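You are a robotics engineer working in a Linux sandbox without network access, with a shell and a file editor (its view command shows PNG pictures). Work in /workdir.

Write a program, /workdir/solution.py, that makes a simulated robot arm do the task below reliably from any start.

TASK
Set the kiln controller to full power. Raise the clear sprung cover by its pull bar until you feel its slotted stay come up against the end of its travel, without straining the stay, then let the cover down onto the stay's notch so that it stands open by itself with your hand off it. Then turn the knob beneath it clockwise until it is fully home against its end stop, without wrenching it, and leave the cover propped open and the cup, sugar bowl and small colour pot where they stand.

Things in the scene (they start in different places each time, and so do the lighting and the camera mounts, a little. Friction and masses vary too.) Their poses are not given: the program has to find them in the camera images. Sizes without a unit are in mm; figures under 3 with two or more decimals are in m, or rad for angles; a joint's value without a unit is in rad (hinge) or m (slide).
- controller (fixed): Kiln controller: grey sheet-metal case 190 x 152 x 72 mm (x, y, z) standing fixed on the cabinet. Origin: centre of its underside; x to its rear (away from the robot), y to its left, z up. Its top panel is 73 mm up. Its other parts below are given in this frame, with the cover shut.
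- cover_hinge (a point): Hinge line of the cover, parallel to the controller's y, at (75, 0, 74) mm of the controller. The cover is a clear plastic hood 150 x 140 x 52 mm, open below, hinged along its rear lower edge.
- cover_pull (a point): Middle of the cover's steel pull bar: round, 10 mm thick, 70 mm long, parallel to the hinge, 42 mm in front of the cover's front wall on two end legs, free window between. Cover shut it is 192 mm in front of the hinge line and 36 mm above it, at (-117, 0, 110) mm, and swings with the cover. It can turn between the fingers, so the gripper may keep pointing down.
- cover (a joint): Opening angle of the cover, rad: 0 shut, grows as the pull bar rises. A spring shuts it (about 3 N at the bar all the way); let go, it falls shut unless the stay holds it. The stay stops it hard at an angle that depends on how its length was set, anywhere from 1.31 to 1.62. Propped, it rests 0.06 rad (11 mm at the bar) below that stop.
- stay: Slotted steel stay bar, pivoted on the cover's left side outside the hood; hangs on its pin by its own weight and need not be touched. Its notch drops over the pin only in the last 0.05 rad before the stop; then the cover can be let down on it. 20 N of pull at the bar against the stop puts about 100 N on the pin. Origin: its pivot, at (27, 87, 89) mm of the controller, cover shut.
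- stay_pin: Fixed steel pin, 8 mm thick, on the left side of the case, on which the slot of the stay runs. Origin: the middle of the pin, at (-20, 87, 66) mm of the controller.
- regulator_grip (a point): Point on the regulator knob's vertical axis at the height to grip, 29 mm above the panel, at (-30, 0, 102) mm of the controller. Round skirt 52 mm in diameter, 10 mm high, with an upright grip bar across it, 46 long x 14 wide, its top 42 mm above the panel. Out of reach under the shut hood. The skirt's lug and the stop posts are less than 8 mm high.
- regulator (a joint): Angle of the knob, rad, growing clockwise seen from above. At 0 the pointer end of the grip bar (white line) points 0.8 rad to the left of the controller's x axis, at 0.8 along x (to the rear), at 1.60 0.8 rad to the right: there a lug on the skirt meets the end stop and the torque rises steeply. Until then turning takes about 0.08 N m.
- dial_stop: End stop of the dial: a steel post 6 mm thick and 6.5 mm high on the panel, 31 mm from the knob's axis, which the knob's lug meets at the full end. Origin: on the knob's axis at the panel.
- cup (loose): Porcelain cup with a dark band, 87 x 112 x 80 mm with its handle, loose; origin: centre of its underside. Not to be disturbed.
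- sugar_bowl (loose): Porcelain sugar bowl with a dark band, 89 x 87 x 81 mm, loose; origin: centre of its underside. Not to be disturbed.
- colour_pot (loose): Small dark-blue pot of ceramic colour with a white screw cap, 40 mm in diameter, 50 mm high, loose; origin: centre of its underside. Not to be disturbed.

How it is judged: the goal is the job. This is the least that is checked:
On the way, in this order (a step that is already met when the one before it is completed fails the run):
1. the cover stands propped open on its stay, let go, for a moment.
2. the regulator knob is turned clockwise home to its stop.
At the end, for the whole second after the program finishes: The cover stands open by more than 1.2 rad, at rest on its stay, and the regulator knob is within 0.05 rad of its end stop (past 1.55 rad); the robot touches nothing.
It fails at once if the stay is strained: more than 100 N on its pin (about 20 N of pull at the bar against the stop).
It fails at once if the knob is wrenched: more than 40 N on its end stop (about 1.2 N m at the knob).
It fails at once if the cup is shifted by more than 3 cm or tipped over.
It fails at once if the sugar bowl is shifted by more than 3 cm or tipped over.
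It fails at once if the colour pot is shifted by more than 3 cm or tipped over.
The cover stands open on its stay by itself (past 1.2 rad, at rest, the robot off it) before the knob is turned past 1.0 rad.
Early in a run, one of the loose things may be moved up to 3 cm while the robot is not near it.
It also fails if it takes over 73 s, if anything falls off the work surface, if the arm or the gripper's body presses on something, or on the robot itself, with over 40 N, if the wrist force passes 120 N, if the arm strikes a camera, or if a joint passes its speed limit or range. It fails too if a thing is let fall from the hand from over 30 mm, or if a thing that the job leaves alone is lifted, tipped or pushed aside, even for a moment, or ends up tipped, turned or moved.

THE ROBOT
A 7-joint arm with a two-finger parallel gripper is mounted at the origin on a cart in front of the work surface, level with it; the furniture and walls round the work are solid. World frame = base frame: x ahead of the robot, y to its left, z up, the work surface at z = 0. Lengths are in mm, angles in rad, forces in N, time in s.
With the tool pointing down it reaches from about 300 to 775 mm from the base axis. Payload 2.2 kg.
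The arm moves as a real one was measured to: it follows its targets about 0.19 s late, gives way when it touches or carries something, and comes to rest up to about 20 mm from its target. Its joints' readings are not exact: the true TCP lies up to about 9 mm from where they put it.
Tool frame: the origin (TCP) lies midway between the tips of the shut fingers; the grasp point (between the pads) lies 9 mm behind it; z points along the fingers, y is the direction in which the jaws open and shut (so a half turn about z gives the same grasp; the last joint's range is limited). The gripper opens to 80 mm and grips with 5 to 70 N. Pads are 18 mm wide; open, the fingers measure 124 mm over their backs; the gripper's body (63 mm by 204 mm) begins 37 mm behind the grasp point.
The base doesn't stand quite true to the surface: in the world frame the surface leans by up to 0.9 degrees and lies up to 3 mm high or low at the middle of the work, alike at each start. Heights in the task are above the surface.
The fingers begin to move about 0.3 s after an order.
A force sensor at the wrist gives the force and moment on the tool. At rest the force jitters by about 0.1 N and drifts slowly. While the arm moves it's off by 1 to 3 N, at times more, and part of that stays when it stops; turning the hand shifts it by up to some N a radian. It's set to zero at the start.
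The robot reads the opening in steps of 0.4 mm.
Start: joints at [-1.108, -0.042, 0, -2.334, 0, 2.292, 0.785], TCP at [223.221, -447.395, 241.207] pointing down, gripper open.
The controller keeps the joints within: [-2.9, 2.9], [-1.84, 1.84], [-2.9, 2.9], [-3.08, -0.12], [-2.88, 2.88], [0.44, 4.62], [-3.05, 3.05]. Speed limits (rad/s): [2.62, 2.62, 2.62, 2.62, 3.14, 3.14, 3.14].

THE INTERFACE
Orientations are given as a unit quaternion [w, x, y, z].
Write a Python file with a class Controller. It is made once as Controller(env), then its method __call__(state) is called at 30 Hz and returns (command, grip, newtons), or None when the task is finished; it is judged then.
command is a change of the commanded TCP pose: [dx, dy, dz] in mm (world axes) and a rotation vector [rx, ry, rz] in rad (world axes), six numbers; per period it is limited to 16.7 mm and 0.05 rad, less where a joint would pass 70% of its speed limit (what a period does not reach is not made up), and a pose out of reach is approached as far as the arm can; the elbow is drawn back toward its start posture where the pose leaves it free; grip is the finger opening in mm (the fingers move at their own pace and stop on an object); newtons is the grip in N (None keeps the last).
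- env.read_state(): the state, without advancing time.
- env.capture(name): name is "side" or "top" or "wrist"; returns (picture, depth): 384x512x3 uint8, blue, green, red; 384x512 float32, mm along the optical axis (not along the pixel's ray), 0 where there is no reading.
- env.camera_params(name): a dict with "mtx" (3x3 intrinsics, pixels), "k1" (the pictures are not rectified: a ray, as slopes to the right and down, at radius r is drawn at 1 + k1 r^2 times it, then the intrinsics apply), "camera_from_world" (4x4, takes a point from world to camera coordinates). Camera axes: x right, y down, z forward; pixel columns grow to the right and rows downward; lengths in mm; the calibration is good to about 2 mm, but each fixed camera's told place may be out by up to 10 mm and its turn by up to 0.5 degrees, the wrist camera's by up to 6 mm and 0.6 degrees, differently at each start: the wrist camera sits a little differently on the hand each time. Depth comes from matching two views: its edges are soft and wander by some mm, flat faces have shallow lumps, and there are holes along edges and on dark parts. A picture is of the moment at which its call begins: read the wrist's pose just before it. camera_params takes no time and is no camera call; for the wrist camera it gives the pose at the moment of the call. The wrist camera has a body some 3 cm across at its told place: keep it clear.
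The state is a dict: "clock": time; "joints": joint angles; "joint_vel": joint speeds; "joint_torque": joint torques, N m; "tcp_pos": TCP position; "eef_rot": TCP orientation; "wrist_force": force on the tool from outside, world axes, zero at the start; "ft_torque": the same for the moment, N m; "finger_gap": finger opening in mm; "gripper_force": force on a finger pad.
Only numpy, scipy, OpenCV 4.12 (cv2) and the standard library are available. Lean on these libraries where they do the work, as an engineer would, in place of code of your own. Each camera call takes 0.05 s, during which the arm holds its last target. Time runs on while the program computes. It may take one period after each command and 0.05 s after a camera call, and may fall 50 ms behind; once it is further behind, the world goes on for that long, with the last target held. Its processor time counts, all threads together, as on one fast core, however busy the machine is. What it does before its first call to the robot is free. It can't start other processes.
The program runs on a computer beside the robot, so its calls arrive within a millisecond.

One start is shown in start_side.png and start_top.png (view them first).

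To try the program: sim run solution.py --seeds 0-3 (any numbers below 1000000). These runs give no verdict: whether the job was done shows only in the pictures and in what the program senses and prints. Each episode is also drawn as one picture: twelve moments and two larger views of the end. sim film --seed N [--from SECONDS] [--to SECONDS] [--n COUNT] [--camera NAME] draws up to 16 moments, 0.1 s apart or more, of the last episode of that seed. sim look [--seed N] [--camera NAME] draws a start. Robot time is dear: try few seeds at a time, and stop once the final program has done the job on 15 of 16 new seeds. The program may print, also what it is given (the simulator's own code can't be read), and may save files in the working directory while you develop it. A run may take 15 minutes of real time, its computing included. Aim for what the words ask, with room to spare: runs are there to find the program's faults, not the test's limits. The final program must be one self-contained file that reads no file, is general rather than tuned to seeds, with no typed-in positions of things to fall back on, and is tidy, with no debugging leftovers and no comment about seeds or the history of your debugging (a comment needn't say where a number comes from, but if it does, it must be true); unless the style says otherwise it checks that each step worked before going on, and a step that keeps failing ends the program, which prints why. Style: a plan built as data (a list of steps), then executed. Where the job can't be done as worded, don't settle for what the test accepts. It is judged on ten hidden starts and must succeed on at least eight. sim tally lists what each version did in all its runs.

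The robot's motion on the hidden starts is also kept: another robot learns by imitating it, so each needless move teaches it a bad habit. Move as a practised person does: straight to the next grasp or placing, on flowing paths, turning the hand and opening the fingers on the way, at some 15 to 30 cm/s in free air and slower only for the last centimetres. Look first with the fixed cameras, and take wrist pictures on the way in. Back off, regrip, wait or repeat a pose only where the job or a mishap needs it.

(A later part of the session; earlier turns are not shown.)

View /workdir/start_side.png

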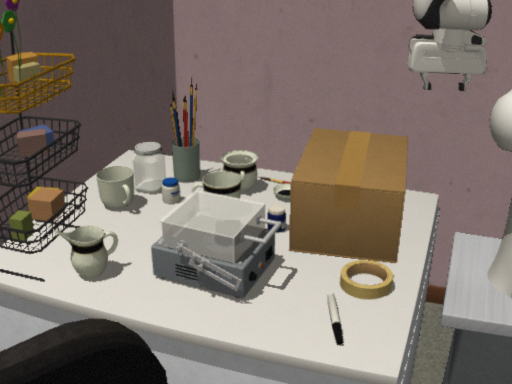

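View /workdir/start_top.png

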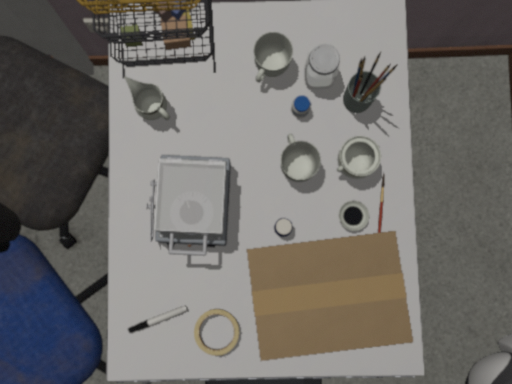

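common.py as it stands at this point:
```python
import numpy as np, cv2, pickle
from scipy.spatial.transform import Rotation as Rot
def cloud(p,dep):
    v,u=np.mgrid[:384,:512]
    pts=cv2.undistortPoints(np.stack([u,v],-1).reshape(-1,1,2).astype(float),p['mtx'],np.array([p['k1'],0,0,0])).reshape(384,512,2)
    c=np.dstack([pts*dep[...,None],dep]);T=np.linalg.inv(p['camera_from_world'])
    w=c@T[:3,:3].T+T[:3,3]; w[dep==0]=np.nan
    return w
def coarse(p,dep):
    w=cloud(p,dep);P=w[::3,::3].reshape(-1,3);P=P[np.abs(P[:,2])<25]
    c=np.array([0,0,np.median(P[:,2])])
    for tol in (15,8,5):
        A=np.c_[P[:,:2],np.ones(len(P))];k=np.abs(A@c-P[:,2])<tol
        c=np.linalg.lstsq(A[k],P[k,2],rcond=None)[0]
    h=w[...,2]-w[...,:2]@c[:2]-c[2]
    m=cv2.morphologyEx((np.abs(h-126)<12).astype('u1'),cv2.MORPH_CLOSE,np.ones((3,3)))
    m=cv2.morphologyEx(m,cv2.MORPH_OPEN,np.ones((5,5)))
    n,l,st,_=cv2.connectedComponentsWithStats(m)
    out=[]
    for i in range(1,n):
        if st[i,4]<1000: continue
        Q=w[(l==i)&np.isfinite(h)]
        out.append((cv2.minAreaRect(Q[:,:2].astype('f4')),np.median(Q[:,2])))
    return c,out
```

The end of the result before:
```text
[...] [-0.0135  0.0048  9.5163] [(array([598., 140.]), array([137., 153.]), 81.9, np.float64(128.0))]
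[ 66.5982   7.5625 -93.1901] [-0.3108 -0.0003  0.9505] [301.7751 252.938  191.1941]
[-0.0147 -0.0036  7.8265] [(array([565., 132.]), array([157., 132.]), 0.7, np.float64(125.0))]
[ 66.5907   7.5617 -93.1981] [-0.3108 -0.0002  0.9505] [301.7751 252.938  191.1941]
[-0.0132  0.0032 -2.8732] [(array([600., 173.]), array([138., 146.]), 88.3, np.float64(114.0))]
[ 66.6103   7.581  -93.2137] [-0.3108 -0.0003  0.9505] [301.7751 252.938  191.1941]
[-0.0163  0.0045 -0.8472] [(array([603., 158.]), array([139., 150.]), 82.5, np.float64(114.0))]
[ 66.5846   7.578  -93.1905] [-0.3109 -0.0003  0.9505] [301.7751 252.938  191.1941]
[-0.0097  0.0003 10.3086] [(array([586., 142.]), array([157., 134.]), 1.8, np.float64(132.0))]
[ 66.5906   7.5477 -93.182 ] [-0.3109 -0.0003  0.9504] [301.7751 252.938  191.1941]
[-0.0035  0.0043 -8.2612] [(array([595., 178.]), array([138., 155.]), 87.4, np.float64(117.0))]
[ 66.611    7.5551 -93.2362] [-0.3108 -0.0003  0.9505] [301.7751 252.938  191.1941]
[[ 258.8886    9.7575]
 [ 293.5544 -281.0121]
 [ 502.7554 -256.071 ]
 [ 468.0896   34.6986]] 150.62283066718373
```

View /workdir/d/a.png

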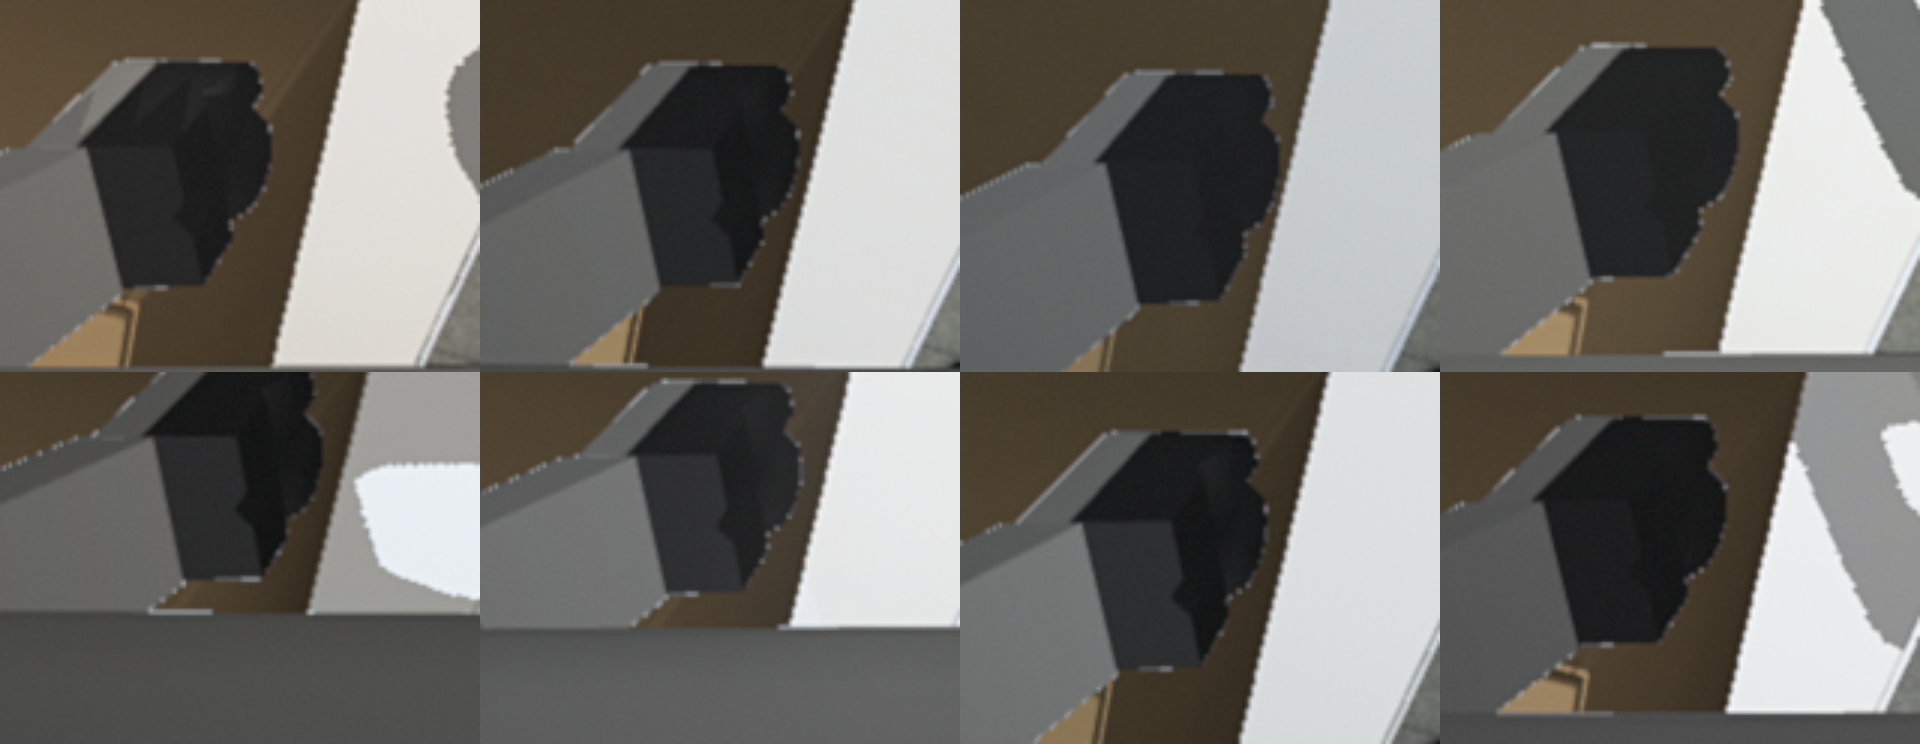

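```bash
cd /workdir; python3 - <<'E'
from common import *
np.set_printoptions(precision=1,suppress=True)
rows=[]
for k in range(8):
    D=pickle.load(open(f'd/s{k}.pkl','rb'))
    s=D['state'];R=Rot.from_quat(s['eef_rot'],scalar_first=True).as_matrix()
    w=(cloud(D['wrist'][0],D['wrist'][2])-s['tcp_pos'])@R
    P=w[(D['wrist'][2]>0)&(D['wrist'][2]<150)]
    im=np.full((400,640,3),255,'u1')
    for p in P:
        u,v=int(320+p[1]*4),int(300+p[2]*4)
        if 0<=u<640 and 0<=v<400: im[v,u]=cv2.applyColorMap(np.uint8([[np.clip(128+p[0]*6,0,255)]]),cv2.COLORMAP_TURBO)[0,0]
    cv2.line(im,(0,300),(640,300),0);[cv2.line(im,(x,0),(x,400),0) for x in (160,320,480)]
    rows.append(im)
    w=cloud(D['top'][0],D['top'][2]);q=w[210:370,220:420]
    m=cv2.morphologyEx((np.abs(q[...,2]-152)<15).astype('u1'),cv2.MORPH_OPEN,np.ones((3,3)))
    print(cv2.boxPoints(cv2.minAreaRect(q[m>0][:,:2].astype('f4'))).ravel(),s['finger_gap'])
cv2.imwrite('d/a.png',np.vstack([np.hstack(rows[:3]),np.hstack(rows[3:6]),np.hstack(rows[6:]+[rows[0]*0])]))
E
cat > probe2.py <<'E'
import sys,os; sys.path.insert(0,'/workdir')
E
cat common.py >> probe2.py; cat >> probe2.py <<'E'
def down(yaw): return Rot.from_euler('z',yaw)*Rot.from_euler('x',np.pi)
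class Controller:
    def __init__(s, env):
        s.env=env; s.g=s.run(); s.log=[]; s.shots=[]; s.st=env.read_state(); s.grip=80
        s.p=s.st['tcp_pos'].copy(); s.R=Rot.from_quat(s.st['eef_rot'],scalar_first=True)
    def shot(s,n='wrist'):
        st=s.env.read_state();p=s.env.camera_params(n);s.shots.append((n,st,p)+tuple(s.env.capture(n)))
    def go(s,p,yaw0,yaw1,T):
        p0=s.p.copy();n=int(T*30)
        for i in range(1,n+1):
            u=i/n;u=u*u*(3-2*u);q=p0+(p-p0)*u;R=down(yaw0+(yaw1-yaw0)*u)
            c=np.r_[q-s.p,(R*s.R.inv()).as_rotvec()];s.p,s.R=q,R
            yield c
    def run(s):
        s.shot();s.shot('top')
        c,o=coarse(s.shots[-1][2],s.shots[-1][4]);(ctr,sz,a),z=o[0];a=np.radians((a+45)%90-45);s.tag=int(ctr[0]*10)
        ex=np.array([np.cos(a),np.sin(a),0]);bar=np.r_[ctr,110]-117*ex
        y=a+np.pi/2; s.grip=36
        yield from s.go(bar+[0,0,110],-1.108,y,3.3)
        s.shot()
        yield from s.go(s.p,y,y,1.0)
        s.shot()
        yield from s.go(bar+[0,0,50],y,y,0.8)
        yield from s.go(s.p,y,y,1.0)
        s.shot()
        yield from s.go(s.p+[0,0,100],y,y,1.)
        yield from s.go(s.p+[80,0,0],y,y,2.)
        yield from s.go(s.p,y,y,.6)
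        yield from s.go(s.p-[20,0,0],y,y,2.)
        yield from s.go(s.p,y,y,.6)
        pickle.dump((s.log,s.shots),open(f'/workdir/d/p{s.tag}.pkl','wb'))
    def __call__(s,st):
        s.st=st;s.log.append((st,s.p.copy(),s.R.as_quat()))
        c=next(s.g,None)
        return None if c is None else (c,s.grip,20)
E
sim run probe2.py --seeds 0-1; ls d pics
```

View /workdir/d/a.png

```text
[ 247.8   27.3  281.8 -269.9  498.  -245.1  464.    52. ] 80.678
[ 258.6   19.1  290.  -281.9  512.2 -258.6  480.7   42.4] 80.678
[ 259.2   17.   288.9 -284.5  510.6 -262.6  480.9   38.8] 80.678
[ 256.1    6.4  287.5 -291.1  506.2 -268.   474.8   29.4] 80.678
[ 258.3   20.9  284.6 -277.4  497.3 -258.7  471.1   39.6] 80.678
[ 251.5   20.8  279.1 -273.8  496.3 -253.5  468.6   41.2] 80.678
[ 252.8   12.4  289.4 -290.5  508.7 -264.1  472.2   38.9] 80.678
[ 255.2   11.2  290.7 -285.8  506.5 -260.1  470.9   37. ] 80.678
seed 0: ran (13.85 s)
  peaks (forces smoothed over 0.04 s; joint_speed as a share of its limit): {'wrist_N': 0.73, 'joint_speed': 0.23}
seed 1: ran (13.85 s)
  peaks (forces smoothed over 0.04 s; joint_speed as a share of its limit): {'wrist_N': 0.72, 'joint_speed': 0.25}
seed 0 drawn, picture: /workdir/pics/film_10_0.png
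seed 1 drawn, picture: /workdir/pics/film_10_1.png
2 run
d:
a.png
h.png
p5804.pkl
p5988.pkl
s0.pkl
s1.pkl
s2.pkl
s3.pkl
s4.pkl
s5.pkl
s6.pkl
s7.pkl
side.png
top.png

pics:
film_10_0.png
film_10_1.png
```

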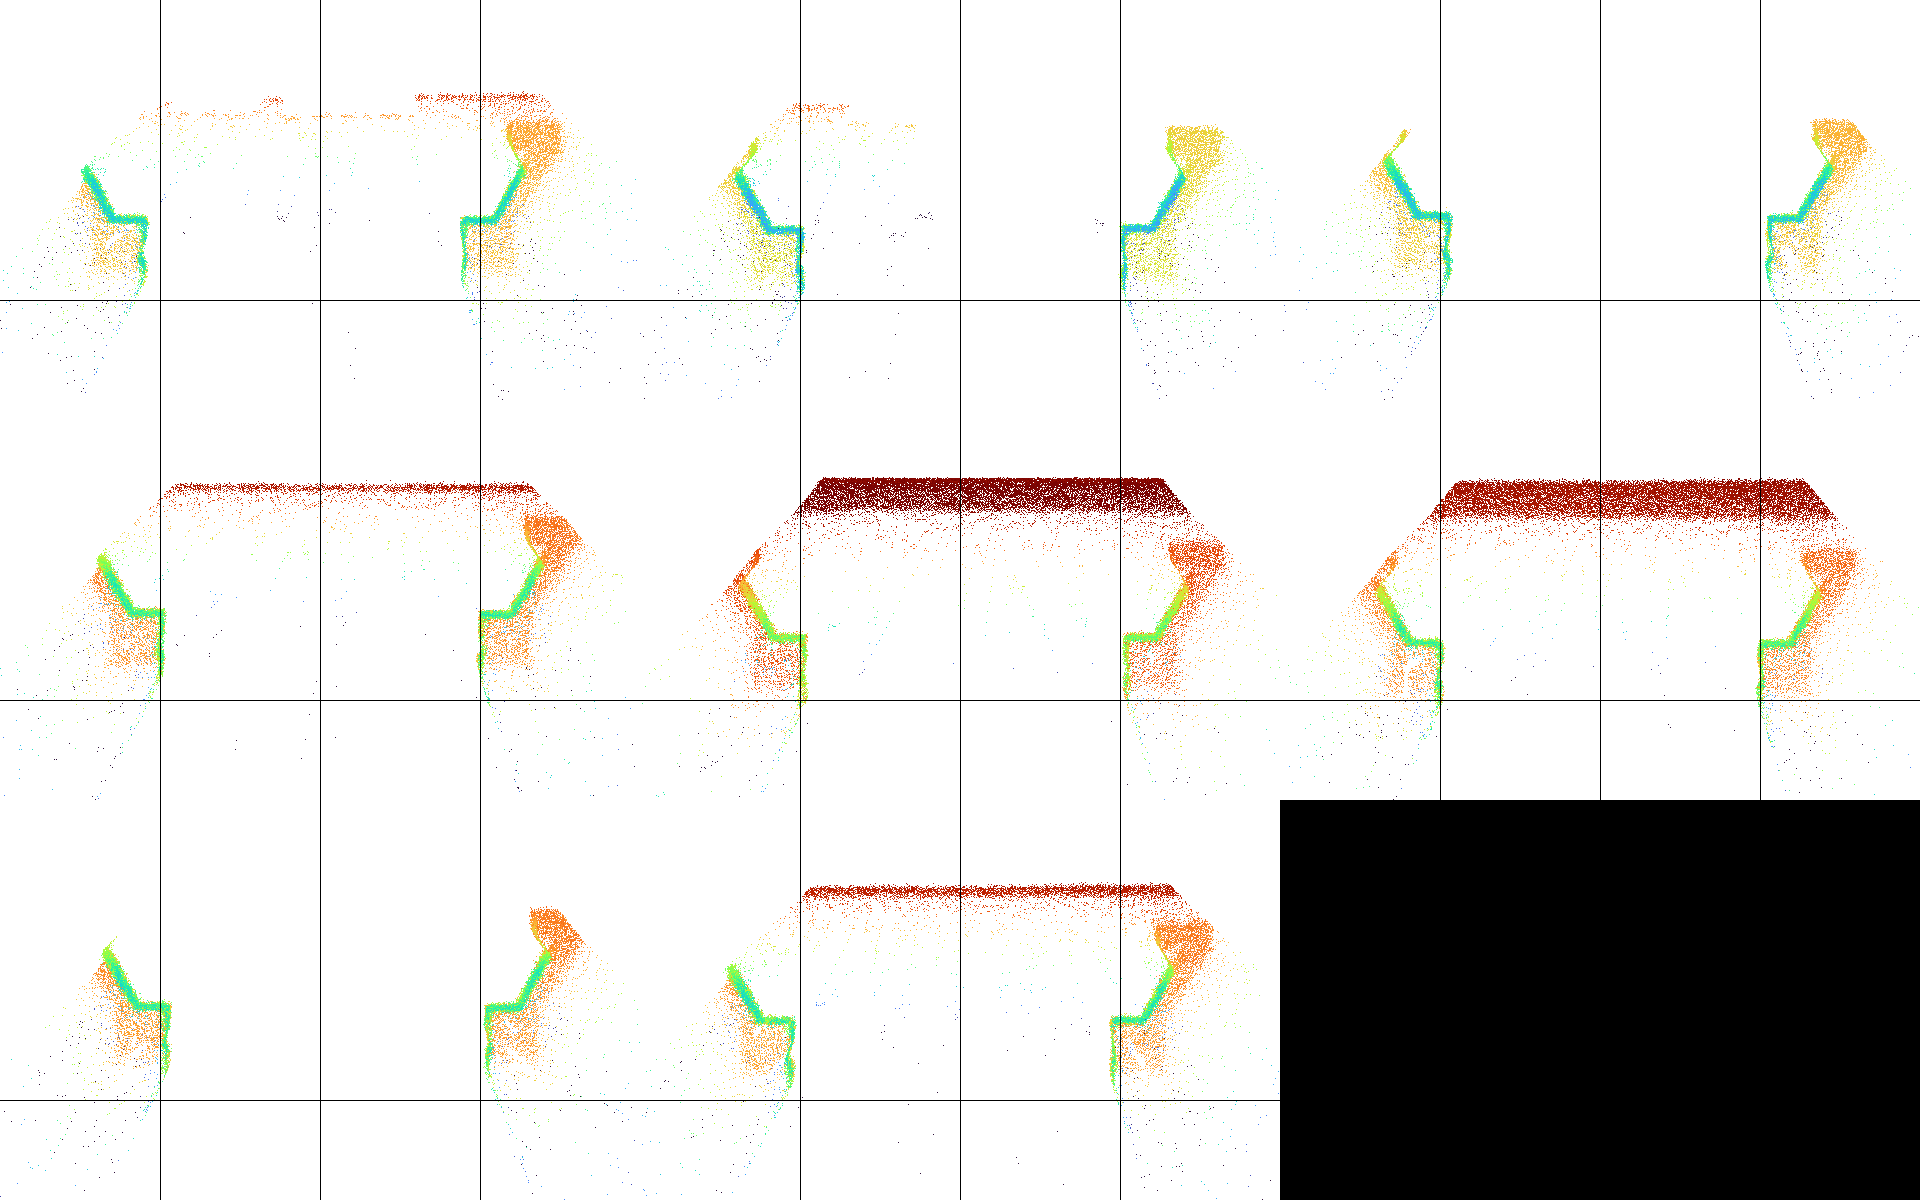

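```bash
cd /workdir; python3 - <<'E'
from common import *
np.set_printoptions(precision=1,suppress=True,linewidth=200)
rows=[]
for f in ('p5804','p5988'):
    log,shots=pickle.load(open(f'd/{f}.pkl','rb'))
    for st,p,q in log[::6] if f=='p5804' else log[::15]:
        R=Rot.from_quat(st['eef_rot'],scalar_first=True)
        print(f"{st['clock']:.2f}",p,st['tcp_pos']-p,np.degrees((R*Rot.from_quat(q).inv()).as_rotvec()),st['wrist_force'],st['ft_torque']*100,st['finger_gap'])
    a=[];b=[]
    for n,st,p,im,dep in shots[2:]:
        w=cloud(p,dep);h=cv2.applyColorMap(np.clip(np.nan_to_num(w[...,2]+20)/180*255,0,255).astype('u1'),cv2.COLORMAP_TURBO);h[dep==0]=0
        a.append(im);b.append(h)
    rows+=[np.hstack(a),np.hstack(b)]
cv2.imwrite('d/a.png',np.vstack(rows))
E
```

View /workdir/d/a.png

```text
0.00 [ 223.2 -447.3  239.6] [0. 0. 0.] [0. 0. 0.] [0. 0. 0.] [ 0.2 -0.5  0.1] 80.678
0.30 [ 225.7 -440.7  239.4] [-2.6 -6.6  0.2] [ 0.2  0.1 -1.7] [-0.1 -0.  -0. ] [-0.2 -0.1 -0.5] 80.678
0.50 [ 233.  -422.   238.8] [ -7.6 -22.3  -1. ] [ 0.4  0.2 -5.3] [-0.4  0.4  0.7] [-5.7  2.9 -0.8] 74.269
0.70 [ 244.3 -392.9  237.9] [ -9.2 -35.6  -4.8] [ 1.   0.7 -8. ] [ 0.4 -0.5 -1.5] [-6.3  1.2 -0.5] 54.665
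0.90 [ 258.9 -355.1  236.7] [-10.2 -44.3  -4.9] [  1.2   1.2 -10.1] [ 0.4  0.6 -0.1] [-6.2 -1.3  1.9] 37.323
1.10 [ 276.4 -310.1  235.3] [-11.7 -50.6  -3.2] [  1.1   1.6 -11.7] [-0.8  0.6 -0.3] [-4.6 -2.   2.2] 36.192
1.30 [ 295.9 -259.7  233.7] [-12.5 -54.1  -2.1] [  1.    1.8 -13.1] [0.3 1.2 2. ] [-3.9 -2.8  2.9] 35.815
1.50 [ 316.8 -205.6  232. ] [-13.2 -55.5  -1.2] [  0.8   1.8 -14.1] [ 1.   1.8 -0.5] [-1.6 -2.1  3.7] 35.815
1.70 [ 338.6 -149.4  230.2] [-14.3 -55.2  -0.2] [  0.5   1.8 -14.6] [-0.3  1.5 -0.8] [-0.1 -2.4  3.9] 35.815
1.90 [360.6 -92.8 228.5] [-15.9 -53.9   0.9] [  0.2   1.7 -14.8] [1.3 3.9 1.6] [ 1.3 -1.5  5. ] 35.815
2.10 [382.  -37.4 226.7] [-18.1 -51.9   2.2] [ -0.2   1.3 -14.6] [ 0.8  4.2 -0.5] [ 3.4 -2.8  6.3] 35.815
2.30 [402.3  15.1 225.1] [-24.7 -49.4   3.5] [ -0.8   0.6 -13.9] [1.4 4.9 0.3] [5.3 3.8 6.1] 35.815
2.50 [420.9  62.9 223.6] [-27.7 -46.    5.2] [ -0.8   0.  -12.9] [0.4 5.6 0.1] [5.  5.  6.7] 35.815
2.70 [437.  104.5 222.3] [-26.5 -40.2   5.9] [ -0.2   0.  -11.7] [-0.8  3.6  1.1] [5.5 3.3 6.6] 35.815
2.90 [450.1 138.2 221.2] [-23.6 -33.7   5. ] [-0.   0.2 -9.8] [-2.   5.5  0.1] [4.  2.9 7. ] 35.815
3.10 [459.4 162.4 220.5] [-19.1 -25.2   3.4] [ 0.   0.3 -7.5] [-1.7  4.7 -0.4] [4.9 2.  6.2] 35.815
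3.30 [464.4 175.2 220.1] [-13.6 -14.2   1.5] [ 0.2  0.4 -4.7] [-2.   5.4 -0.5] [4.2 2.1 6.4] 35.815
3.55 [465.  176.9 220. ] [-7.5 -0.5 -0.8] [ 0.3  0.4 -1.6] [-2.   5.5 -0.5] [4.3 2.7 4.8] 35.815
3.75 [465.  176.9 220. ] [-5.9 -0.2 -1.3] [ 0.4  0.4 -1.2] [-1.7  4.9 -0.4] [-1.3  2.2  4.5] 35.815
3.95 [465.  176.9 220. ] [-5.5 -0.9 -1.2] [ 0.4  0.4 -1.1] [-2.3  4.9 -0.2] [-0.4  3.4  5.5] 35.815
4.15 [465.  176.9 220. ] [-5.6 -0.6 -1.1] [ 0.4  0.4 -1.1] [-2.3  4.9 -0.2] [-0.3  3.9  5.4] 35.815
4.35 [465.  176.9 220. ] [-5.6 -0.6 -1.1] [ 0.4  0.4 -1.1] [-2.5  5.  -0.1] [-0.6  3.8  5.8] 35.815
4.60 [465.  176.9 217.4] [-5.6 -0.6  1.5] [ 0.4  0.4 -1.1] [-2.4  4.8 -0.3] [-0.8  4.2  5.4] 35.815
4.80 [465.  176.9 201. ] [-6.  -0.8 16. ] [ 0.3  0.6 -1. ] [-2.2  4.8  0.8] [-0.9  4.5  4.6] 35.815
5.00 [465.  176.9 179. ] [-4.  -0.2 26. ] [ 0.3  0.8 -0.7] [-2.9  4.1  1.3] [1.  2.9 5.5] 35.815
5.20 [465.  176.9 162.6] [-2.4 -0.1 19.4] [ 0.4  1.  -0.4] [-2.4  4.8  0.2] [0.3 1.9 5.2] 35.815
5.40 [465.  176.9 160. ] [-2.  -0.2  3.3] [ 0.4  1.3 -0.3] [-2.4  4.1 -0.7] [0.8 0.5 4.9] 35.815
5.60 [465.  176.9 160. ] [-2.  -0.1 -1.2] [ 0.3  1.4 -0.2] [-2.2  4.9  0.3] [ 0.4 -0.2  5.5] 35.815
5.80 [465.  176.9 160. ] [-2.   0.1 -1.2] [ 0.3  1.4 -0.2] [-2.3  4.6  0.3] [1.2 0.7 5.3] 35.815
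6.00 [465.  176.9 160. ] [-2.   0.  -1.3] [ 0.2  1.4 -0.2] [-2.8  4.5  0.3] [1.2 1.6 5.7] 35.815
6.20 [465.  176.9 160. ] [-1.9 -0.1 -1.4] [ 0.2  1.4 -0.2] [-2.6  4.8  0.2] [0.6 1.8 5.7] 35.815
6.45 [465.  176.9 162.8] [-1.9 -0.2 -4.2] [ 0.1  1.3 -0.2] [-2.7  4.7  0.1] [1.1 1.2 5.7] 35.815
6.65 [465.  176.9 181.6] [ -1.7  -0.1 -22.4] [ 0.1  1.3 -0.2] [-2.5  4.6 -0.3] [0.5 3.7 5. ] 35.815
6.85 [465.  176.9 210. ] [  2.2   0.8 -38.1] [ 0.3  0.2 -0.2] [-2.4  5.2 -1.4] [1.1 2.9 5.5] 35.815
7.05 [465.  176.9 238.4] [  4.1   0.6 -37.8] [ 0.  -0.1 -0.1] [-1.3  4.8 -0.8] [1.8 3.8 4.6] 35.815
7.25 [465.  176.9 257.2] [  4.1  -0.  -25. ] [-0.2 -0.4 -0.1] [-2.4  4.4 -0. ] [2.  4.6 5.5] 35.815
7.45 [465.6 176.9 260. ] [ 2.6 -0.6 -8.1] [-0.3 -0.7 -0.1] [-2.2  4.9  1.3] [1.5 6.5 5.9] 35.815
7.65 [469.9 176.9 260. ] [-2.  -1.  -4.8] [-0.3 -0.9 -0.2] [-2.3  4.5  0.2] [2.1 7.2 5. ] 35.815
7.85 [477.5 176.9 260. ] [-8.2 -2.  -3.8] [-0.2 -1.  -0.3] [-2.8  5.1 -0.1] [1.  8.9 4.9] 35.815
8.05 [487.6 176.9 260. ] [-12.9  -2.5  -1.4] [-0.1 -1.1 -0.6] [-3.2  5.2 -0.3] [1.7 9.4 6.3] 35.815
8.25 [499.1 176.9 260. ] [-15.1  -2.3  -1. ] [ 0.1 -1.2 -0.8] [-3.3  5.   0. ] [1.3 8.3 6.2] 35.815
8.45 [511.  176.9 260. ] [-15.7  -2.2  -1.4] [ 0.1 -1.1 -0.8] [-1.9  4.8 -0.3] [-0.2  7.9  5.2] 35.815
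8.65 [522.5 176.9 260. ] [-15.3  -1.9  -1.7] [ 0.2 -1.  -0.8] [-2.7  4.7 -0.1] [0.4 7.1 5.3] 35.815
8.85 [532.5 176.9 260. ] [-14.   -1.5  -1.9] [ 0.3 -1.  -0.9] [-2.2  4.2  0.3] [1.  7.3 5.1] 35.815
9.05 [540.2 176.9 260. ] [-11.5  -1.1  -2.1] [ 0.3 -0.9 -0.9] [-1.6  4.6 -0.2] [0.6 5.2 5.1] 35.815
9.25 [544.5 176.9 260. ] [-7.9 -0.8 -2.5] [ 0.3 -0.9 -0.9] [-1.9  4.9  0.2] [-0.1  6.2  4.8] 35.815
9.45 [545.  176.9 260. ] [-3.8 -0.5 -2.9] [ 0.3 -0.8 -0.9] [-2.3  4.7 -0. ] [0.2 5.1 5.1] 35.815
9.65 [545.  176.9 260. ] [-2.5 -0.3 -3.1] [ 0.3 -0.8 -0.9] [-2.2  4.7  0.3] [0.5 6.4 5. ] 35.815
9.85 [545.  176.9 260. ] [-2.4 -0.3 -3. ] [ 0.3 -0.8 -0.9] [-2.5  4.7  0.4] [0.8 6.9 5.9] 35.815
10.05 [544.9 176.9 260. ] [-2.2 -0.5 -3. ] [ 0.3 -0.8 -0.9] [-2.4  4.8  0.3] [0.7 6.7 5.7] 35.815
10.25 [543.8 176.9 260. ] [-1.1 -0.6 -3. ] [ 0.3 -0.8 -0.9] [-2.3  4.6  0.2] [-0.2  6.9  5.2] 35.815
10.45 [541.9 176.9 260. ] [ 0.6 -0.3 -3. ] [ 0.2 -0.8 -0.8] [-2.2  4.7  0.5] [0.9 6.5 4.9] 35.815
10.65 [539.4 176.9 260. ] [ 2.8  0.2 -3.1] [ 0.2 -0.7 -0.8] [-2.1  4.7  0.1] [0.5 6.6 4.9] 35.815
10.85 [536.5 176.9 260. ] [ 5.3  0.9 -3.2] [ 0.2 -0.7 -0.7] [-2.2  4.9  0.3] [0.2 5.9 5.1] 35.815
11.05 [533.5 176.9 260. ] [ 7.7  1.6 -3.3] [ 0.2 -0.6 -0.6] [-2.1  4.8  0.1] [1.1 5.8 5.1] 35.815
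11.25 [530.7 176.9 260. ] [ 9.9  2.3 -3.8] [ 0.2 -0.6 -0.5] [-2.   4.5  0.1] [-0.5  5.6  4.5] 35.815
11.45 [528.2 176.9 260. ] [10.9  2.7 -5.3] [ 0.1 -0.4 -0.4] [-2.   4.3 -0. ] [0.9 5.3 4.4] 35.815
11.65 [526.3 176.9 260. ] [10.9  2.8 -6.2] [ 0.  -0.2 -0.4] [-2.2  4.3  0. ] [0.8 5.1 4.8] 35.815
11.85 [525.2 176.9 260. ] [10.   2.7 -5.9] [ 0.  -0.2 -0.3] [-2.5  4.3  0.4] [0.3 5.5 5.1] 35.815
12.05 [525.  176.9 260. ] [ 8.8  2.5 -5.6] [ 0.  -0.2 -0.3] [-2.   4.3  0.1] [0.6 5.2 4.8] 35.815
12.25 [525.  176.9 260. ] [ 8.4  2.4 -5.5] [-0.  -0.2 -0.3] [-2.1  4.5  0.2] [0.6 5.  4.8] 35.815
12.45 [525.  176.9 260. ] [ 8.4  2.3 -5.5] [-0.  -0.2 -0.3] [-2.1  4.4  0.3] [1.2 4.2 4.7] 35.815
0.00 [ 223.2 -447.3  239.6] [0. 0. 0.] [0. 0. 0.] [0. 0. 0.] [-0.1 -0.1 -0.2] 80.678
0.60 [ 239.3 -410.1  238.4] [ -9.5 -28.6  -2.9] [ 0.6  0.4 -6.2] [-1.3 -0.8 -0.2] [-6.5  3.1 -0.6] 64.844
1.10 [ 280.2 -315.   235.3] [-13.  -48.8  -3.2] [  1.    1.6 -10.7] [-1.6 -0.4 -0.4] [-4.9  4.4  0.5] 36.192
1.60 [ 335.3 -187.3  231.1] [-15.4 -53.5  -0.8] [  0.7   1.8 -13. ] [-3.2  0.3  0.5] [-4.8  8.9  2.5] 35.815
2.10 [393.6 -52.  226.7] [-19.8 -50.    2. ] [ -0.2   1.3 -13.2] [-4.6 -2.6  1.1] [-8.  12.4  4.8] 35.815
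2.60 [444.3  65.6 222.9] [-28.5 -40.9   5.6] [ -0.5   0.  -11.3] [-5.2 -5.8 -0.4] [-13.6  19.2   6.9] 35.815
3.10 [476.6 140.6 220.5] [-19.5 -23.8   3.2] [ 0.   0.2 -6.8] [-2.9 -4.6  0.4] [-18.   15.    7.9] 35.815
3.65 [482.6 154.6 220. ] [-6.   0.7 -1.3] [ 0.4  0.2 -1.2] [-3.7 -6.4 -0.7] [-21.9  13.9   7.6] 35.815
4.15 [482.6 154.6 220. ] [-5.2 -0.3 -1.3] [ 0.4  0.2 -1.1] [-3.7 -6.3 -0.2] [-23.   15.7   8. ] 35.815
4.70 [482.6 154.6 210.6] [-5.2 -0.2  7.9] [ 0.4  0.2 -1.1] [-3.7 -6.4  0.2] [-22.9  15.2   8.2] 35.815
5.20 [482.6 154.6 162.6] [-2.2  0.  19.5] [ 0.4  0.9 -0.5] [-3.3 -7.5 -1. ] [-22.9  13.6   8.1] 35.815
5.70 [482.6 154.6 160. ] [-1.8  0.2 -1.3] [ 0.4  1.3 -0.3] [-3.6 -6.5 -0.3] [-23.4  12.1   8.6] 35.815
6.20 [482.6 154.6 160. ] [-1.8 -0.1 -1.5] [ 0.2  1.3 -0.3] [-3.4 -6.4 -0.1] [-22.7  11.9   8.3] 35.815
6.75 [482.6 154.6 195.2] [  0.3   0.2 -31.9] [ 0.2  0.7 -0.2] [-3.7 -6.7 -0.7] [-22.9  17.1   7.7] 35.815
7.25 [482.6 154.6 257.2] [  4.3  -0.5 -25. ] [-0.4 -0.6 -0.2] [-3.8 -6.2 -0.7] [-22.9  16.1   7.5] 35.815
7.75 [491.  154.6 260. ] [-5.  -1.5 -4.6] [-0.4 -1.  -0.4] [-3.6 -6.1 -0.4] [-20.7  18.4   6.5] 35.815
8.25 [516.7 154.6 260. ] [-15.   -2.4  -0.9] [-0.1 -1.3 -0.8] [-3.7 -7.  -0.1] [-23.2  21.    7. ] 35.815
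8.75 [545.4 154.6 260. ] [-14.6  -2.   -1.7] [ 0.1 -1.1 -0.8] [-2.8 -6.1 -0.1] [-22.1  17.7   6.5] 35.815
9.25 [562.1 154.6 260. ] [-7.6 -1.5 -2.4] [ 0.2 -1.  -0.8] [-3.5 -6.5  0.1] [-23.1  17.5   7.2] 35.815
9.75 [562.6 154.6 260. ] [-2.1 -0.9 -3. ] [ 0.1 -0.9 -0.8] [-3.7 -6.9 -0.2] [-24.7  17.8   7.4] 35.815
10.25 [561.4 154.6 260. ] [-0.8 -0.8 -2.9] [ 0.1 -0.9 -0.8] [-3.8 -6.8  0.1] [-23.8  19.2   7.7] 35.815
10.75 [555.6 154.6 260. ] [ 4.4  0.1 -3.1] [ 0.1 -0.9 -0.7] [-3.7 -6.7  0.2] [-23.4  18.7   7. ] 35.815
11.25 [548.3 154.6 260. ] [10.4  1.6 -3.8] [ 0.  -0.7 -0.5] [-3.7 -6.5 -0.2] [-23.1  17.4   7.1] 35.815
11.75 [543.2 154.6 260. ] [11.   2.  -6.1] [-0.1 -0.3 -0.4] [-3.2 -6.9 -0. ] [-22.2  16.6   7.3] 35.815
12.25 [542.6 154.6 260. ] [ 8.8  1.6 -5.5] [-0.2 -0.3 -0.3] [-3.2 -6.3 -0.3] [-22.   15.7   7.1] 35.815
```

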